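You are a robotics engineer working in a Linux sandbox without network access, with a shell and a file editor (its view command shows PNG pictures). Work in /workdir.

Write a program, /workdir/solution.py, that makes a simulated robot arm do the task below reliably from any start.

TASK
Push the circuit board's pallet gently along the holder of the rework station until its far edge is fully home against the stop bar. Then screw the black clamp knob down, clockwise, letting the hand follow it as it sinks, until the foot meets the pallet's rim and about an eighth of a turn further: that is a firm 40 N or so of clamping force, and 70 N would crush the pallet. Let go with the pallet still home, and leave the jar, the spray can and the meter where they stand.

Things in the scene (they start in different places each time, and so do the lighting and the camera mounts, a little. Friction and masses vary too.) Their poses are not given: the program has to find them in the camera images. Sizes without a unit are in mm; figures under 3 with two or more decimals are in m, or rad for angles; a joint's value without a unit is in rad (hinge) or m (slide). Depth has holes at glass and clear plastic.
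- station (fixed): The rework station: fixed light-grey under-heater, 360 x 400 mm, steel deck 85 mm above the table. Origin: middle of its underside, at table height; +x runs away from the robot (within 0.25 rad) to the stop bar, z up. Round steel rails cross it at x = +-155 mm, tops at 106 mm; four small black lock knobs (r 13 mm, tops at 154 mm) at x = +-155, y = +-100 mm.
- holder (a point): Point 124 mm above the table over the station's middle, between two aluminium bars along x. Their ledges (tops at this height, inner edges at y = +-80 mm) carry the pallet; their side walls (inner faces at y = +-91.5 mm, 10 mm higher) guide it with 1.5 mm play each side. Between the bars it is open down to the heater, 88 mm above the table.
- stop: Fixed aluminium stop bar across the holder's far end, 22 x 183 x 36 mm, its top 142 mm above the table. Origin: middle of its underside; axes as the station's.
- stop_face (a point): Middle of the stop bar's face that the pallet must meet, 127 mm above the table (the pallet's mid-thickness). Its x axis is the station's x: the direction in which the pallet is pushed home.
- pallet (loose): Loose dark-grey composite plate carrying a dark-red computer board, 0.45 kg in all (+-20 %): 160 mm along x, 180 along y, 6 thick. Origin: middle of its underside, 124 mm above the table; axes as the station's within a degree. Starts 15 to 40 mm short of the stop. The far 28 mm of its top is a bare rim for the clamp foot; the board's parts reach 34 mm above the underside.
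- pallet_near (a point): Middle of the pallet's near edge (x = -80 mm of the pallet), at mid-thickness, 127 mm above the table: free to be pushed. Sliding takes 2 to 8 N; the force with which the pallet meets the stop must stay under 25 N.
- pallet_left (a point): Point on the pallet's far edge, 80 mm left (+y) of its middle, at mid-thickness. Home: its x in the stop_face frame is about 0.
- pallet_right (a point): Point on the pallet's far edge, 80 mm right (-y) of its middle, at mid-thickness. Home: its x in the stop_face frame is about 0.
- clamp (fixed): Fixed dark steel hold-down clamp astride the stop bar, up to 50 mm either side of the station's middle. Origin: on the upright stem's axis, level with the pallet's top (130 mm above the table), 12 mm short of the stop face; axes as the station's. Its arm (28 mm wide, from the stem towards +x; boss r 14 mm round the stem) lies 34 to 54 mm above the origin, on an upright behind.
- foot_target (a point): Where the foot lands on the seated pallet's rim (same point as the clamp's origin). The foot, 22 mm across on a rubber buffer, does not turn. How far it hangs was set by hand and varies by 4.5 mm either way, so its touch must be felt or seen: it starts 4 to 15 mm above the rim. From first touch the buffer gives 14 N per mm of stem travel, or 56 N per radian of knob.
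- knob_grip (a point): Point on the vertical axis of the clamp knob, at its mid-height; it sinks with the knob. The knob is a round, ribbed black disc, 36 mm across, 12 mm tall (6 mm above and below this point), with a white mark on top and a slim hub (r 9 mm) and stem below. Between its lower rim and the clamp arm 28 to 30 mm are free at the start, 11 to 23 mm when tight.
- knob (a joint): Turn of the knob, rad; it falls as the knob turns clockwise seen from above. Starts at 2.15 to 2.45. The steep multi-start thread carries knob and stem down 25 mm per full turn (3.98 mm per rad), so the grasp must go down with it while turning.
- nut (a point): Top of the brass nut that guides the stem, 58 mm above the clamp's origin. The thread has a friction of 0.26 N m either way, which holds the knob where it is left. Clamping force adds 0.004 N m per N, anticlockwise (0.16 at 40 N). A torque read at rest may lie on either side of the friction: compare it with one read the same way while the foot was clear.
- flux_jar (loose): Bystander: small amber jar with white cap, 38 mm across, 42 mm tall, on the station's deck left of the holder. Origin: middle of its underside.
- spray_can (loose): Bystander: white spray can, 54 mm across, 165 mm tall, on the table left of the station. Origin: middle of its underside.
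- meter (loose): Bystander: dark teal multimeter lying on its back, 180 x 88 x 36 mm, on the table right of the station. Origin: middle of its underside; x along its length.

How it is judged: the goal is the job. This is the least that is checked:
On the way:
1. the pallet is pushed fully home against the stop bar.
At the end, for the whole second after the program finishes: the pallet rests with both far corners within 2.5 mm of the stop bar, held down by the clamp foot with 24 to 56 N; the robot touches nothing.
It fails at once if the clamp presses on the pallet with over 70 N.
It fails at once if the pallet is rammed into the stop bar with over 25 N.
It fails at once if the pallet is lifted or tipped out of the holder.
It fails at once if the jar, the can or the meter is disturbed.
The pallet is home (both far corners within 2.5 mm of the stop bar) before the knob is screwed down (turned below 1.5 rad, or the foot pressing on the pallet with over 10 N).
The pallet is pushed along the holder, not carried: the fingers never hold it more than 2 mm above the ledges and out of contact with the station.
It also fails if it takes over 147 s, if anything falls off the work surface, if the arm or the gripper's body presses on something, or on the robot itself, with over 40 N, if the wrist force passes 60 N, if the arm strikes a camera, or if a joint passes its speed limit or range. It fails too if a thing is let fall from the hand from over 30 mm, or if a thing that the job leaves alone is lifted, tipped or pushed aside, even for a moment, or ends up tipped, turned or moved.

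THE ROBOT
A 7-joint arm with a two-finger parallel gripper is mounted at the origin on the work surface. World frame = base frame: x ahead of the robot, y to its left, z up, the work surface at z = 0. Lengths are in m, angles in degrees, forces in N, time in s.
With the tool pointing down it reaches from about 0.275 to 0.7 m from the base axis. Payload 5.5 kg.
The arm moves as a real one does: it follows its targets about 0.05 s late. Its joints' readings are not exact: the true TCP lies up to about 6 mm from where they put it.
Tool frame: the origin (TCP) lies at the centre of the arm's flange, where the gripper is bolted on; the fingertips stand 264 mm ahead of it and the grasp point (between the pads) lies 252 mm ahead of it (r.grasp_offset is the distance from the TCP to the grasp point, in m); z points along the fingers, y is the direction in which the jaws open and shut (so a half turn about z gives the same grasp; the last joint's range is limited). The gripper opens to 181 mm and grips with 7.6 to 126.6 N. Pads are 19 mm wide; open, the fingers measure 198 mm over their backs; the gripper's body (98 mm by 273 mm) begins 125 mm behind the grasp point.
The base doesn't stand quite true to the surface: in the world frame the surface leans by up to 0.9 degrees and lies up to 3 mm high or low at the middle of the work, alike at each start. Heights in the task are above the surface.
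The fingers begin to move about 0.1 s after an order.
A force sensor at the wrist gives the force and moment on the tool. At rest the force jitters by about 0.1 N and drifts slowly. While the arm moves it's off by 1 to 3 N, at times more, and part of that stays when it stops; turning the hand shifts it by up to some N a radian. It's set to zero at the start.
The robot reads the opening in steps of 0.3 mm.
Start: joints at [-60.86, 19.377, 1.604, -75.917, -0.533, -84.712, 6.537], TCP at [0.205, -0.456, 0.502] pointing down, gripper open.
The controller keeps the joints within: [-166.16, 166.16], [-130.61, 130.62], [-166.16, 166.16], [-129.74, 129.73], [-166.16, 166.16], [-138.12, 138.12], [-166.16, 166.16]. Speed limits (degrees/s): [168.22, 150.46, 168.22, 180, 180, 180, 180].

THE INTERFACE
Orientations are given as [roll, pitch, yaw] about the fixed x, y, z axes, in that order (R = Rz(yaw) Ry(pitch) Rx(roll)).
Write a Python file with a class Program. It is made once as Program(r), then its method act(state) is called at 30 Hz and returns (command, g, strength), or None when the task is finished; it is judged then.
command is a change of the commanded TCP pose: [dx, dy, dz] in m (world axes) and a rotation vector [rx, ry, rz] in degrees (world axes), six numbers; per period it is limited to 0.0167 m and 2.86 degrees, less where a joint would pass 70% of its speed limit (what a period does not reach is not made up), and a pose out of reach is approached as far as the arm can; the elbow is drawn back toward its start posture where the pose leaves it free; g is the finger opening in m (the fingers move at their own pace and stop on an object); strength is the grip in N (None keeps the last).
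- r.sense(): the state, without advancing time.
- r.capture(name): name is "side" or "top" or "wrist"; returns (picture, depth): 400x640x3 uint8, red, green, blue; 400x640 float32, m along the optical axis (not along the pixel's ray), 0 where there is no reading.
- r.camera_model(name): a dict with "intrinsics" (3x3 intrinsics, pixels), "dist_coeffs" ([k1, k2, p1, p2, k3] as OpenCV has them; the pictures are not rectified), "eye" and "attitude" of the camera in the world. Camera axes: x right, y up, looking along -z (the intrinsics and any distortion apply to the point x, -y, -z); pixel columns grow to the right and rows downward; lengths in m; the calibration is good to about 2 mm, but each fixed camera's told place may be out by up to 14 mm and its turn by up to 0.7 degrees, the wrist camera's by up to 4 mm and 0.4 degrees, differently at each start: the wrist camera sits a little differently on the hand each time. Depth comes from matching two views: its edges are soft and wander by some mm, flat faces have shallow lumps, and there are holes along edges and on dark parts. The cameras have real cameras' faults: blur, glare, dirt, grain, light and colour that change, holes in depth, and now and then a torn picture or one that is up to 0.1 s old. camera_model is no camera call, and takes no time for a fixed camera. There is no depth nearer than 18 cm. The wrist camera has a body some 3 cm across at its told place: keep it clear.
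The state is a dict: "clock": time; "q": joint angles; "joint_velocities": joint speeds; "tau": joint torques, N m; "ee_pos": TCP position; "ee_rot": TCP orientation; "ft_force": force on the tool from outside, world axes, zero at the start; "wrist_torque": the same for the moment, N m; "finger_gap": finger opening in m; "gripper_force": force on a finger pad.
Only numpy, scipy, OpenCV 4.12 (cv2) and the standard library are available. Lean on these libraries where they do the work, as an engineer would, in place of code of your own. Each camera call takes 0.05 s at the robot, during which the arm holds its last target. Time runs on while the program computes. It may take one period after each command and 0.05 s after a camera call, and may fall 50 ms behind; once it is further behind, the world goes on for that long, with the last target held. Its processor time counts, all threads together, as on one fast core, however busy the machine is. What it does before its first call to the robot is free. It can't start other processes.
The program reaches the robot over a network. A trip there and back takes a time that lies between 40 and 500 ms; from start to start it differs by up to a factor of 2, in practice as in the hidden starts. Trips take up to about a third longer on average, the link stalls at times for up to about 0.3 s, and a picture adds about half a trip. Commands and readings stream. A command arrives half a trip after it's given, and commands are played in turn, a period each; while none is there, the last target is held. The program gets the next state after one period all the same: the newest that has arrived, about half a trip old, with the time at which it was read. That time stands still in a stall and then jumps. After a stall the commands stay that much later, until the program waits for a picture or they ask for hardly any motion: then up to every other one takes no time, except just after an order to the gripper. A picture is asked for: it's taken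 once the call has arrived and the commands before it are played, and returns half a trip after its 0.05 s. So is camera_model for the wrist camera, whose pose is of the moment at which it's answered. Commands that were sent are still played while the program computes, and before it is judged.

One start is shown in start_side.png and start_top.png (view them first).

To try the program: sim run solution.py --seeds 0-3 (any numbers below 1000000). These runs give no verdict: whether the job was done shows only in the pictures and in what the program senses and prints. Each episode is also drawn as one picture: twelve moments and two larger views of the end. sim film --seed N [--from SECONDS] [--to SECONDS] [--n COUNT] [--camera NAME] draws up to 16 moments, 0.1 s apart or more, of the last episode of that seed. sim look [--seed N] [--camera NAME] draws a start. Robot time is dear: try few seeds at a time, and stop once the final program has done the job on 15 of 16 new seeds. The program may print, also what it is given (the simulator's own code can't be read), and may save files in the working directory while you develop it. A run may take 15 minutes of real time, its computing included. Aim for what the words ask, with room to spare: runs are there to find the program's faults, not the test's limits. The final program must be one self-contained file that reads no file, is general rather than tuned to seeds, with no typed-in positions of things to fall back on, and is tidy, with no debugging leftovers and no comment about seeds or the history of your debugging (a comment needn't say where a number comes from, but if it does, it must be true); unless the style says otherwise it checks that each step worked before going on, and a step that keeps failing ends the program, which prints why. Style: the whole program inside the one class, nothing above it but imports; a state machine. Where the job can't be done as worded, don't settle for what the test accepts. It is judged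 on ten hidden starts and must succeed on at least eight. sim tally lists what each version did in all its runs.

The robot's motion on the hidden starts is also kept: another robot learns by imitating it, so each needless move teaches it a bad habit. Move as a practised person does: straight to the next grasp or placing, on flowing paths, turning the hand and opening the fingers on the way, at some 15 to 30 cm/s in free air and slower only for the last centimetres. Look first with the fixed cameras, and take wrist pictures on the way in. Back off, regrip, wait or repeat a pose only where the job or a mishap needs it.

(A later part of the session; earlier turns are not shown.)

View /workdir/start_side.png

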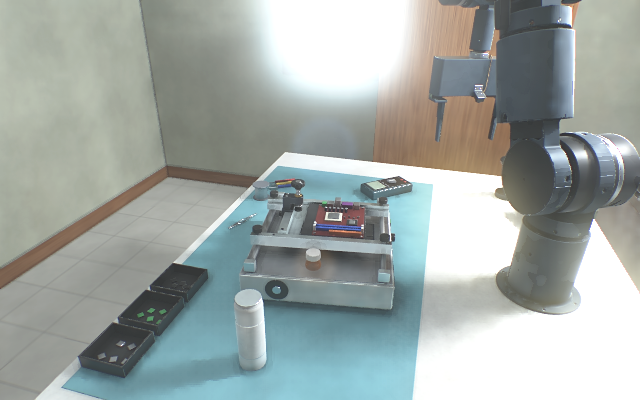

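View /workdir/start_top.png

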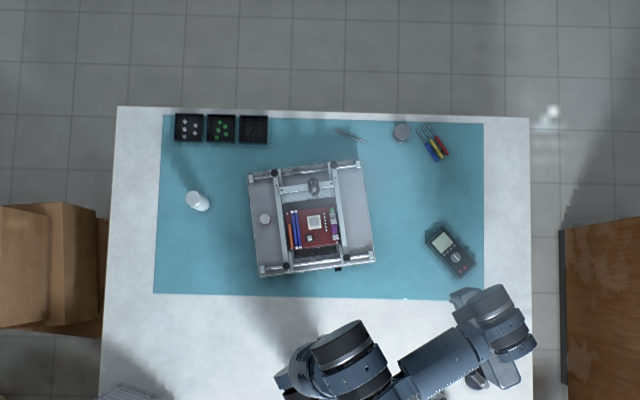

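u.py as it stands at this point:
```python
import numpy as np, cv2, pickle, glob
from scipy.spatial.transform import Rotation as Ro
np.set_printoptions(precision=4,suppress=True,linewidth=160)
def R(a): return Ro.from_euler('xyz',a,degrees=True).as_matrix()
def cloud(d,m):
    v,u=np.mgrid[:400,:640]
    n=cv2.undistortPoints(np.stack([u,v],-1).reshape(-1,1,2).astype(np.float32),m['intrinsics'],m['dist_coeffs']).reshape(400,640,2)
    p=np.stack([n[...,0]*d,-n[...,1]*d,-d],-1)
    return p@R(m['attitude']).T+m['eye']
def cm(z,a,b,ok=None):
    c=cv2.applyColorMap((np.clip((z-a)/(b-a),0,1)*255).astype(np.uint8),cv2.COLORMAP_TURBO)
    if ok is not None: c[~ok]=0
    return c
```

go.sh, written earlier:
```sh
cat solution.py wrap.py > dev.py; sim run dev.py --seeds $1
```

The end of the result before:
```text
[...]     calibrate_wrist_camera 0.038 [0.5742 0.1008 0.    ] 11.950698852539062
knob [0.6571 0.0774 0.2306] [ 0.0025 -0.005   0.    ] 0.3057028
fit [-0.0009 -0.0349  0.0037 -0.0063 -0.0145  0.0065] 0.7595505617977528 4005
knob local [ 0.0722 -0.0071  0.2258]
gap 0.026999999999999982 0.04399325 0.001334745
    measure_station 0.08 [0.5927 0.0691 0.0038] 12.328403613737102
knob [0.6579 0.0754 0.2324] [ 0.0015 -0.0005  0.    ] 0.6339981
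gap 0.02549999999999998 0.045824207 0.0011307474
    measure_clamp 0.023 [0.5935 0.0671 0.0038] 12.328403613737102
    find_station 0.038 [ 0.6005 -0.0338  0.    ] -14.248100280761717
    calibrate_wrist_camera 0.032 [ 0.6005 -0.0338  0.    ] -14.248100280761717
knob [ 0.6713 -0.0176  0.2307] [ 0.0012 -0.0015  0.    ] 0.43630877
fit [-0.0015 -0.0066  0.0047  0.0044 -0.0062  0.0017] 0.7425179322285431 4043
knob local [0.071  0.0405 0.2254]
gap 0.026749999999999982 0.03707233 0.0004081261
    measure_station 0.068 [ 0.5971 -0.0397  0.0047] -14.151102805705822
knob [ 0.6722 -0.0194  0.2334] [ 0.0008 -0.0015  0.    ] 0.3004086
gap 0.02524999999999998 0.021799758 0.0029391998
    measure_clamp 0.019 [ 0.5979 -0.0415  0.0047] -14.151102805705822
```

```bash
cd /workdir; sh go.sh 0-1
cat > pl.py <<'E'
from u import *
import sys
def panel(t,Y,title,W=900,H=190):
    im=np.full((H,W,3),255,np.uint8);Y=np.array(Y).reshape(-1,len(t));lo,hi=Y.min(),Y.max()+1e-9
    X=lambda t:50+(t-t0)/(t1-t0)*(W-60);t0,t1=min(t),max(t);V=lambda y:H-15-(y-lo)/(hi-lo)*(H-25)
    def ticks(a,b,n):
        s=10**np.floor(np.log10((b-a)/n));s*=[k for k in(1,2,5,10) if (b-a)/(s*k)<=n][0];return np.arange(np.ceil(a/s)*s,b,s)
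    for y in ticks(lo,hi,8): cv2.line(im,(50,int(V(y))),(W,int(V(y))),(220,)*3);cv2.putText(im,'%.3g'%round(y,6),(2,int(V(y))+4),0,.38,(0,0,0))
    for x in ticks(t0,t1,20): cv2.line(im,(int(X(x)),0),(int(X(x)),H-12),(220,)*3);cv2.putText(im,'%g'%round(x,6),(int(X(x))-6,H-2),0,.38,(0,0,0))
    for y,c in zip(Y,[(0,0,220),(0,150,0),(220,0,0),(0,0,0)]): cv2.polylines(im,[np.c_[X(t),V(y)].astype(np.int32)],False,c)
    cv2.putText(im,title,(60,14),0,.5,(0,0,0));return im
def load(f):
    o=pickle.load(open(f,'rb'));L={k:np.array([l[k] for l in o['log']]) for k in o['log'][0]};return o,L
if __name__=='__main__':
  cols=[]
  for f in sorted(glob.glob('d/r_*'),key=__import__('os').path.getmtime)[-int(sys.argv[1]):] if sys.argv[1].isdigit() else sys.argv[1:]:
    o,L=load(f);t=L['clock'];y=np.radians(L['ee_rot'][:,2]);W=np.c_[L['ft_force'],L['wrist_torque']]-np.c_[y*0+1,np.cos(y),np.sin(y)]@o['v']['bias']
    tip=L['ee_pos']+.264*R(L['ee_rot'])[:,:,2];e=np.clip((tip-o['v']['knob'])*1e3,-4,4)
    cols.append(np.vstack([panel(t,W[:,:3].T,f+' F'),panel(t,W[:,3:5].T,'Mxy'),panel(t,[W[:,5],L['wrist_torque'][:,2],L['tau'][:,6]],'Mz,raw,tau7'),panel(t,[L['finger_gap'].clip(0,.07)*1e3,L['gripper_force']],'gap,gf'),panel(t,[L['ee_rot'][:,2],L['yaw'],tip[:,2]*1e3],'yaw,z'),panel(t,e[:,:2].T,'xy')]))
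  cv2.imwrite('a.png',np.hstack(cols))
E
python3 pl.py 2
```

View /workdir/a.png

```text
seed 0: ran (35.59 s, 0.12 s of it while the program computed)
  peaks (forces smoothed over 0.04 s; joint_speed as a share of its limit): {'wrist_N': 28.52, 'joint_speed': 0.34}
  printed:
    knob [ 0.672  -0.0204  0.2315] [ 0.0015 -0.0018  0.    ] 0.5743564
    fit [-0.0006 -0.0097  0.0055  0.002  -0.0113  0.0046] 0.7313965341488278 3924
    knob local [0.0713 0.0404 0.2251]
    gap 0.027249999999999983 0.03739124 0.0007913235
    push end 0.003566666666660709 14.007453970316575 0.01974
    knob [ 0.672  -0.0206  0.2316] [ 0.0012 -0.0013  0.    ] 0.28061604
    gap -0.0017500000000000432 0.013712557 0.003498718
    knob [ 0.6708 -0.0189  0.2205] [-0.0025  0.0008  0.    ] 0.621198
    gap 0.0024999999999999606 0.078669965 0.0010533328
    d/r_15117323942.pkl
seed 1: ran (37.72 s, 0.23 s of it while the program computed)
  peaks (forces smoothed over 0.04 s; joint_speed as a share of its limit): {'wrist_N': 28.19, 'joint_speed': 0.34}
  printed:
    knob [0.6582 0.0713 0.2319] [ 0.0015 -0.0005  0.    ] 0.55890554
    fit [ 0.001  -0.0402  0.0047 -0.01   -0.0158  0.0051] 0.7414983380209665 3911
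    knob local [ 0.0705 -0.0087  0.226 ]
    gap 0.026749999999999982 0.046230923 0.0006632628
    push end 0.0035999999999982712 14.24856378784437 0.01974
    knob [0.6577 0.0738 0.2314] [ 0.001  -0.0005  0.    ] 0.6347523
    gap -0.0022500000000000436 0.07737383 0.0021425625
    knob [0.6571 0.0777 0.2166] [-0.0015  0.0018  0.    ] 0.7057325
    gap -0.0005000000000000421 0.074110605 0.0024237065
    d/r_15118602995.pkl
seed 0 drawn, picture: /workdir/pics/film_11_0.png
seed 1 drawn, picture: /workdir/pics/film_11_1.png
2 run
```

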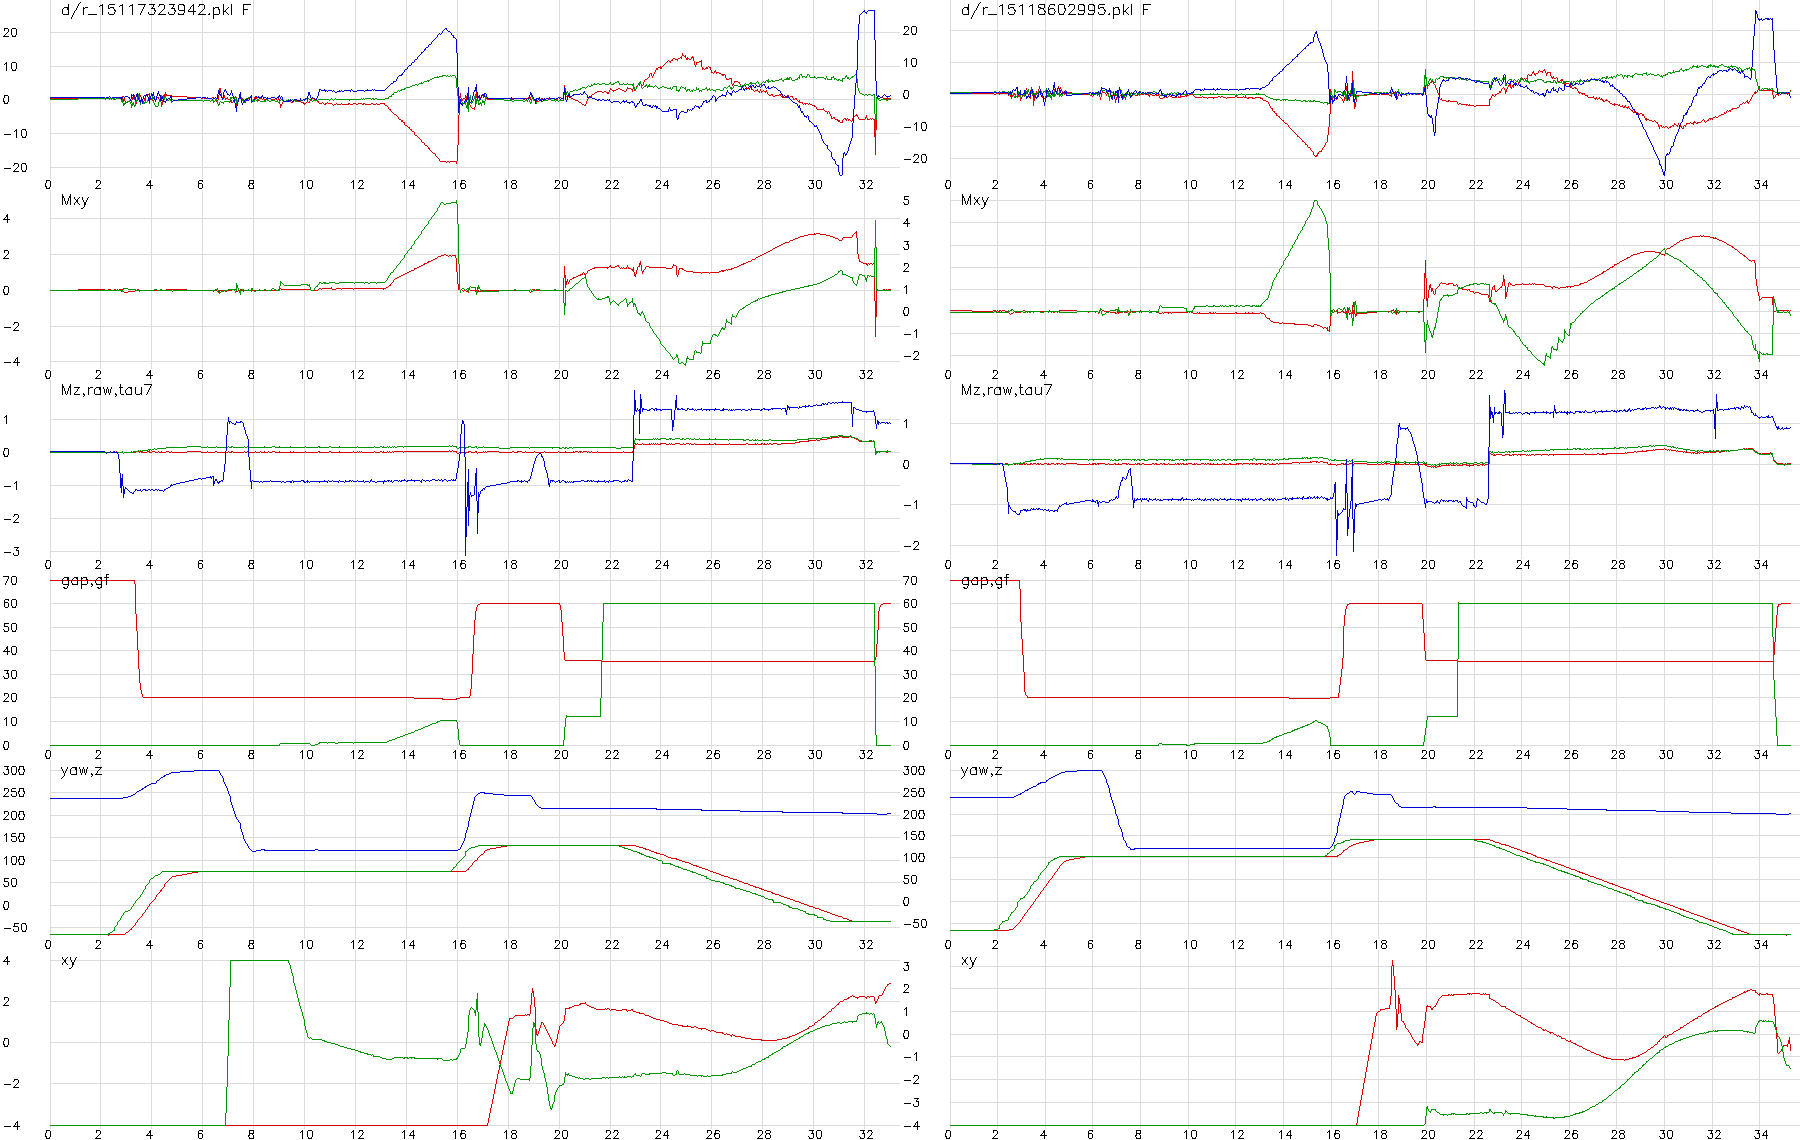

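```bash
cd /workdir; cat > pl2.py <<'E'
from pl import *
import os
fs=sorted(glob.glob('d/r_*'),key=os.path.getmtime)[-int(sys.argv[1]):] if sys.argv[1].isdigit() else sys.argv[1:]
Wd=1900//len(fs)
for name,states in(('a',['push']),('b',['grasp','screw','release'])):
  cols=[]
  for f in fs:
    o,L=load(f);k=np.isin(L['state'],states);k=k|np.r_[np.zeros(25,bool),k[:-25]]
    tip=L['ee_pos']+.264*R(L['ee_rot'])[:,:,2]
    k&=tip[:,2]<(.13 if name=='a' else .219);L={a:b[k] for a,b in L.items()};tip=tip[k]
    t=L['clock'];y=np.radians(L['ee_rot'][:,2]);W=np.c_[L['ft_force'],L['wrist_torque']]-np.c_[y*0+1,np.cos(y),np.sin(y)]@o['v']['bias']
    P=lambda Y,n:panel(t,Y,n,Wd,200)
    if name=='a': cols.append(np.vstack([P(W[:,:3].T,f),P([L['finger_gap'].clip(0,.022)*1e3,L['gripper_force']],'gap gf')]+[P([tip[:,i]*1e3,L['tip'][:,i].clip(tip[:,i].min()-.002,tip[:,i].max()+.004)*1e3],'xyz'[i]) for i in (0,2)]+[P([L['ee_rot'][:,0]%360-180,L['ee_rot'][:,1]],'rp')]))
    else:
        e=(tip-tip[10])*1e3;c=(L['tip']-tip[10])*1e3
        cols.append(np.vstack([P(W[:,:3].T,f),panel(t,np.clip([W[:,5],W[:,5]+.004*W[:,2]],.15,1),'Mz, Mz+.004Fz',Wd,320),P([e[:,0],c[:,0],e[:,1],c[:,1]],'x,cx,y,cy'),P(np.clip([e[:,2]-3.98*(y-y[0]),c[:,2]-3.98*(np.radians(L['yaw'])-y[0])],-3,3),'z-helix'),P([L['ee_rot'][:,2],L['yaw'],L['gripper_force']],'yaw')]))
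  cv2.imwrite(name+'.png',np.hstack(cols))
E
python3 pl2.py 2
```

View /workdir/a.png

View /workdir/b.png

View /workdir/pics/film_11_0.png

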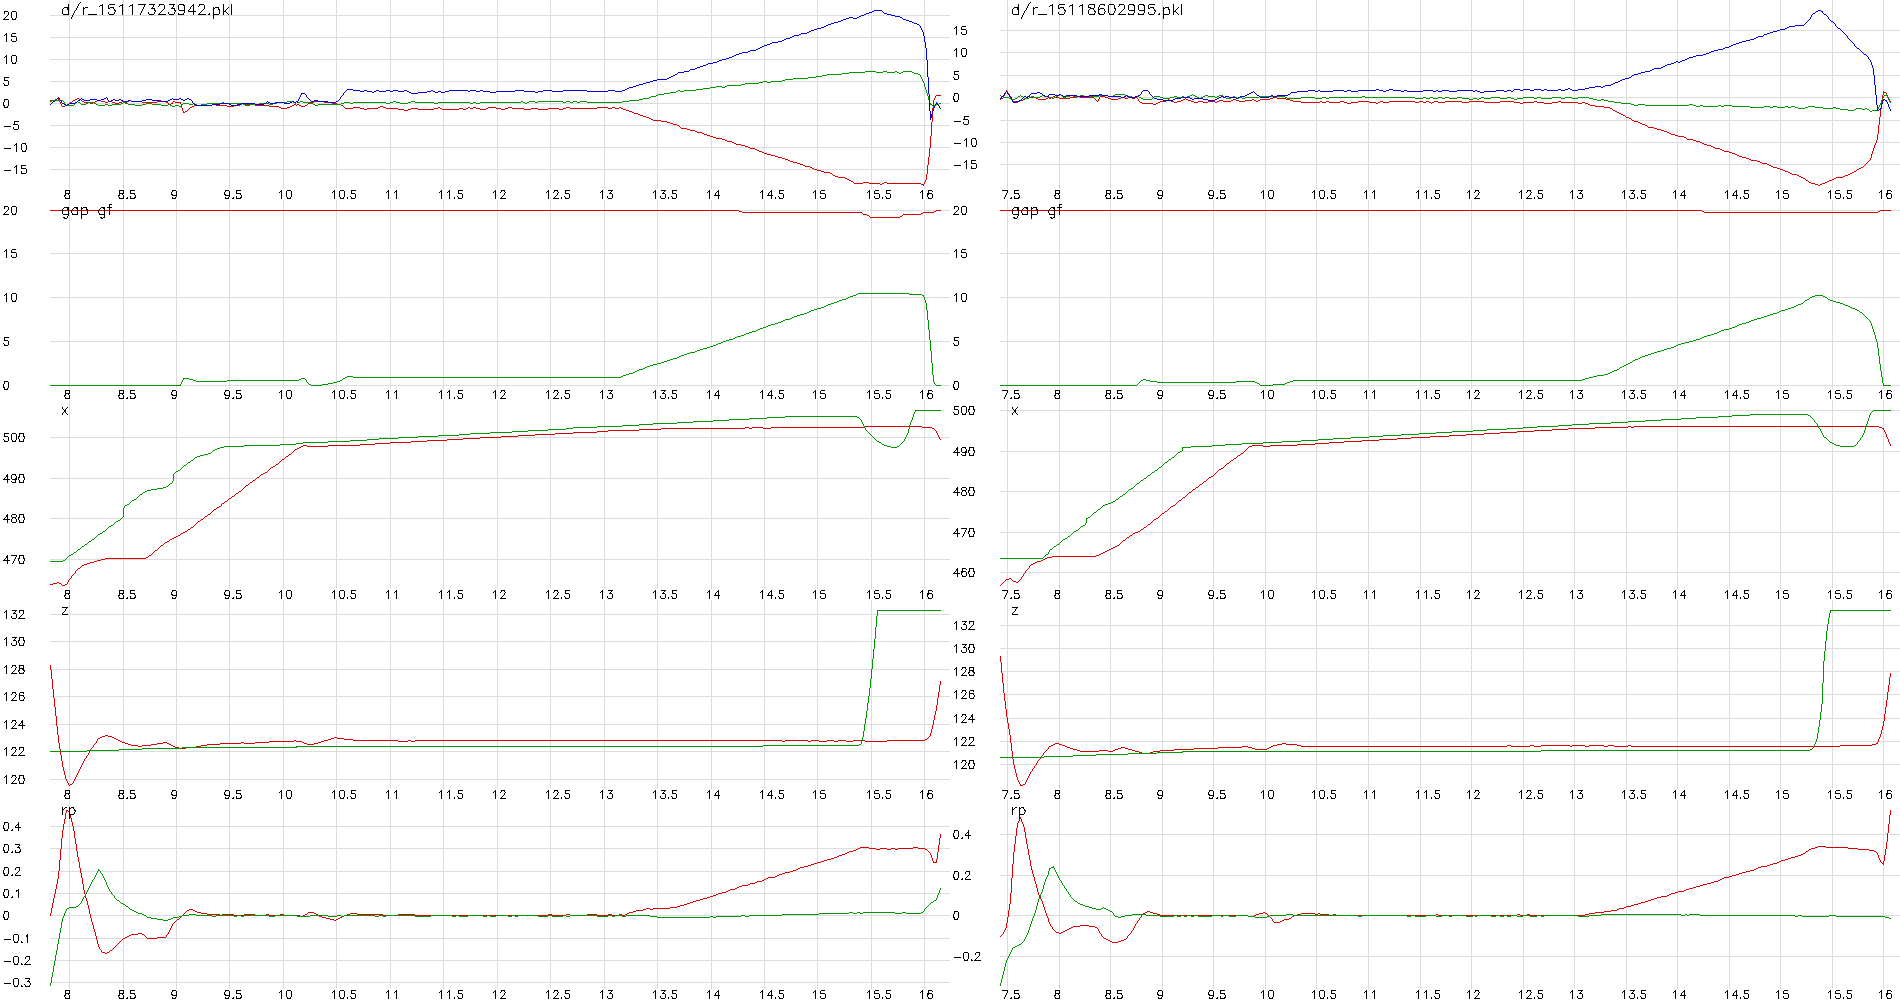

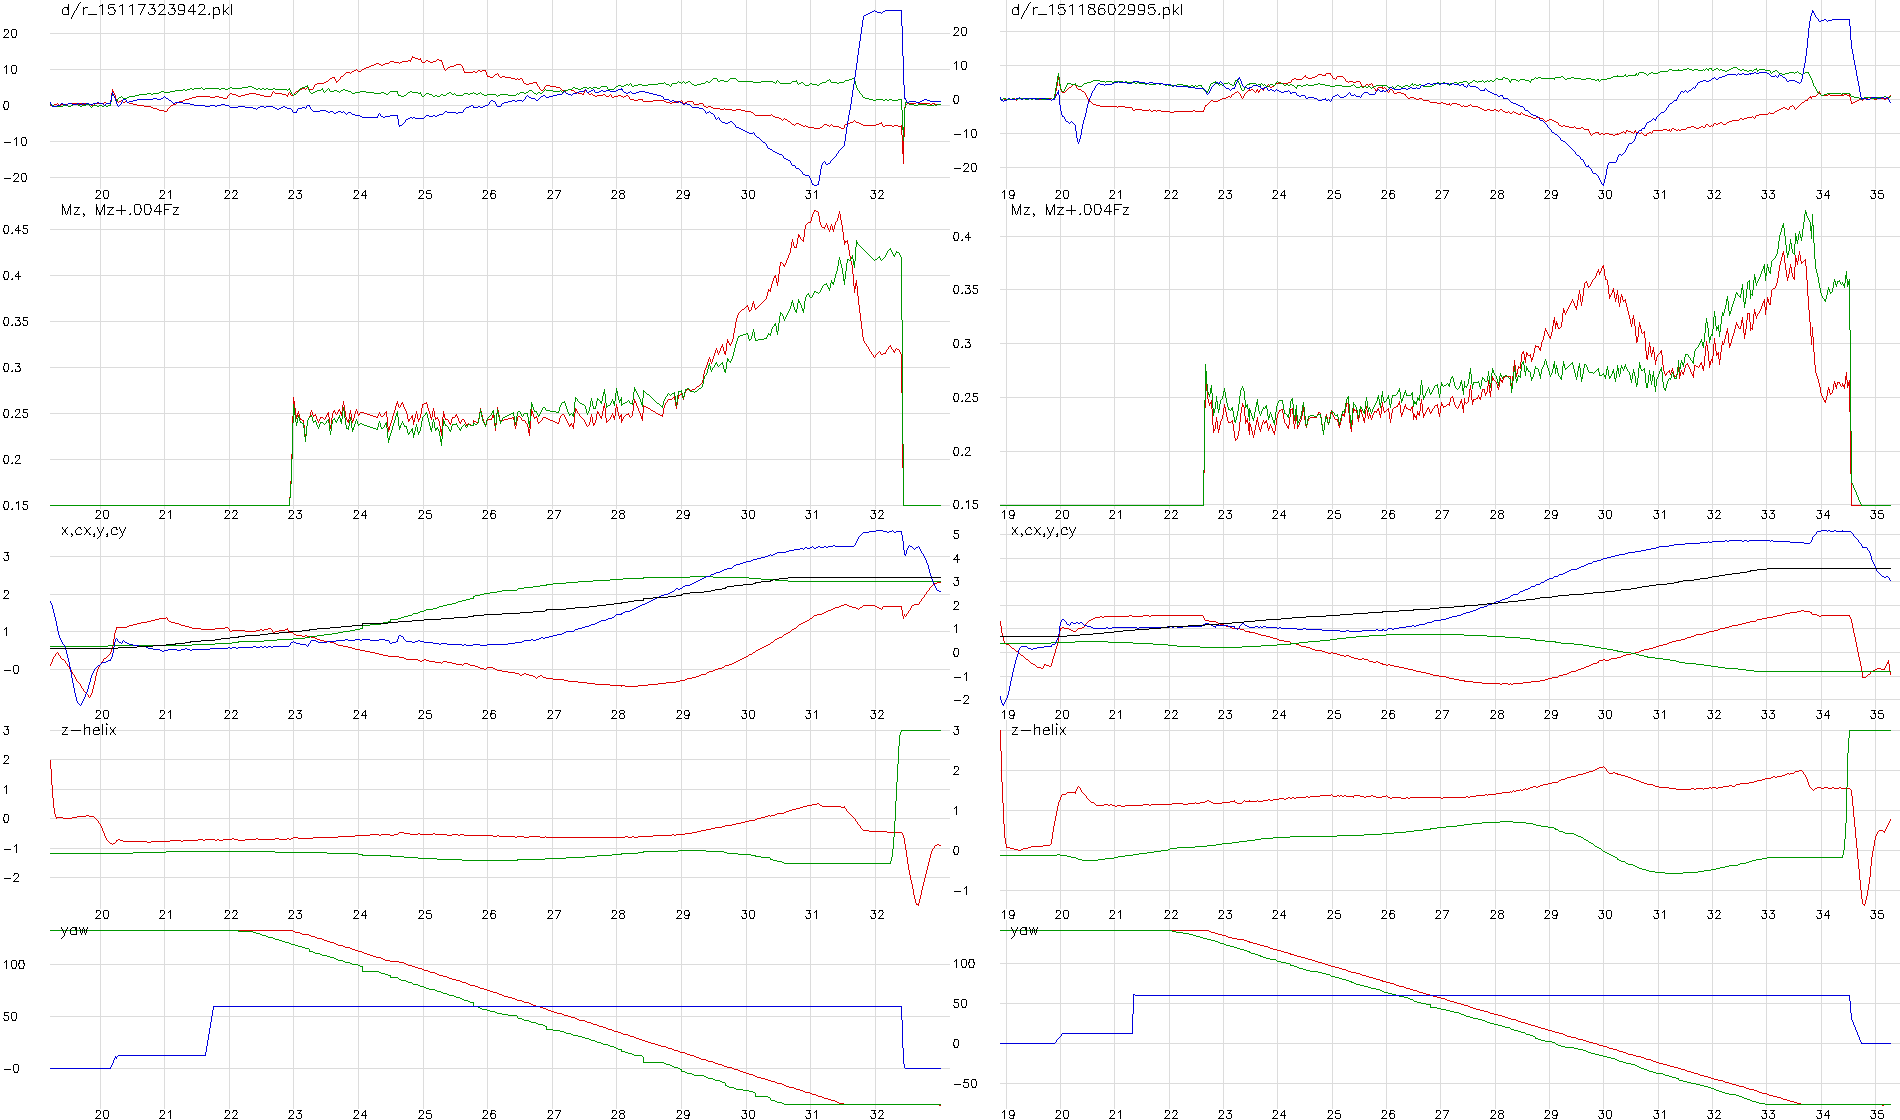

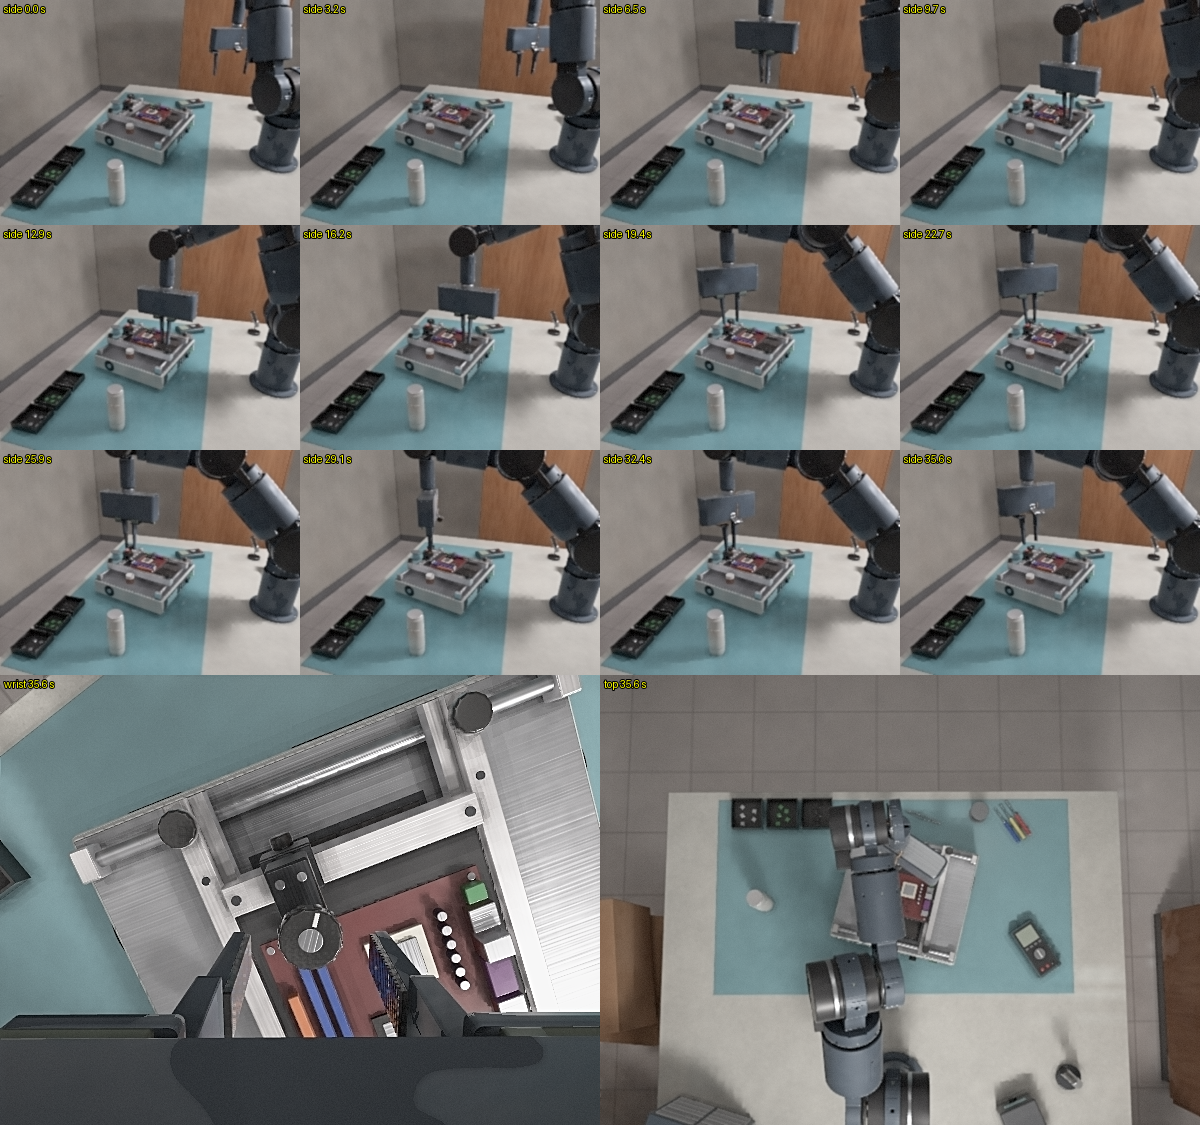

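```bash
cd /workdir; cat > pl3.py <<'E'
from pl import *
import os
fs=sorted(glob.glob('d/r_*'),key=os.path.getmtime)[-2:];cols=[]
for f in fs:
    o,L=load(f);k=L['gripper_force']>40;L={a:b[k] for a,b in L.items()}
    t=L['clock'];y=np.radians(L['ee_rot'][:,2]);W=np.c_[L['ft_force'],L['wrist_torque']]-np.c_[y*0+1,np.cos(y),np.sin(y)]@o['v']['bias']
    Rt=R(L['ee_rot']);F=np.einsum('ni,nij->nj',W[:,:3],Rt);M=np.einsum('ni,nij->nj',W[:,3:],Rt)
    T=-M[:,2]-.004*F[:,2];a=y[0]-y;k=(a>.1)&(a<a.max()-.01)
    for extra in([],[F[:,1]],[F[:,1],F[:,0]]):
        rs=[]
        for c in np.arange(.5,4.5,.01):
            A=np.c_[tuple([a*0+1]+extra)][k];b=(T-.223*np.clip(a-c,0,9))[k];s=np.linalg.lstsq(A,b,rcond=None)[0];rs.append((np.std(A@s-b),c,56*(a.max()-c),*s))
        print(np.array(min(rs)))
    q=L['q']-L['q'][0];ta=L['tau']-L['tau'][0]
    cols.append(np.vstack([panel(t,np.clip([T,W[:,5]+.004*W[:,2]],.2,1),'T',H=300),panel(t,F.T,'Ftool'),panel(t,q[:,[1,3,5]].T,'q246'),panel(t,q[:,[0,2,4]].T,'q135'),panel(t,ta[:,[1,3,0,2]].T,'tau2413')]))
cv2.imwrite('a.png',np.hstack(cols))
E
python3 pl3.py
```

View /workdir/a.png

```text
[ 0.02    2.07   48.7725  0.2537]
[ 0.0099  2.24   39.2525  0.2698 -0.0032]
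[ 0.0095  2.15   44.2925  0.2617 -0.0027  0.0016]
[ 0.0179  3.08   40.549   0.2587]
[ 0.0086  3.07   41.109   0.2548 -0.0033]
[ 0.0086  3.07   41.109   0.2545 -0.0033 -0.0001]
```

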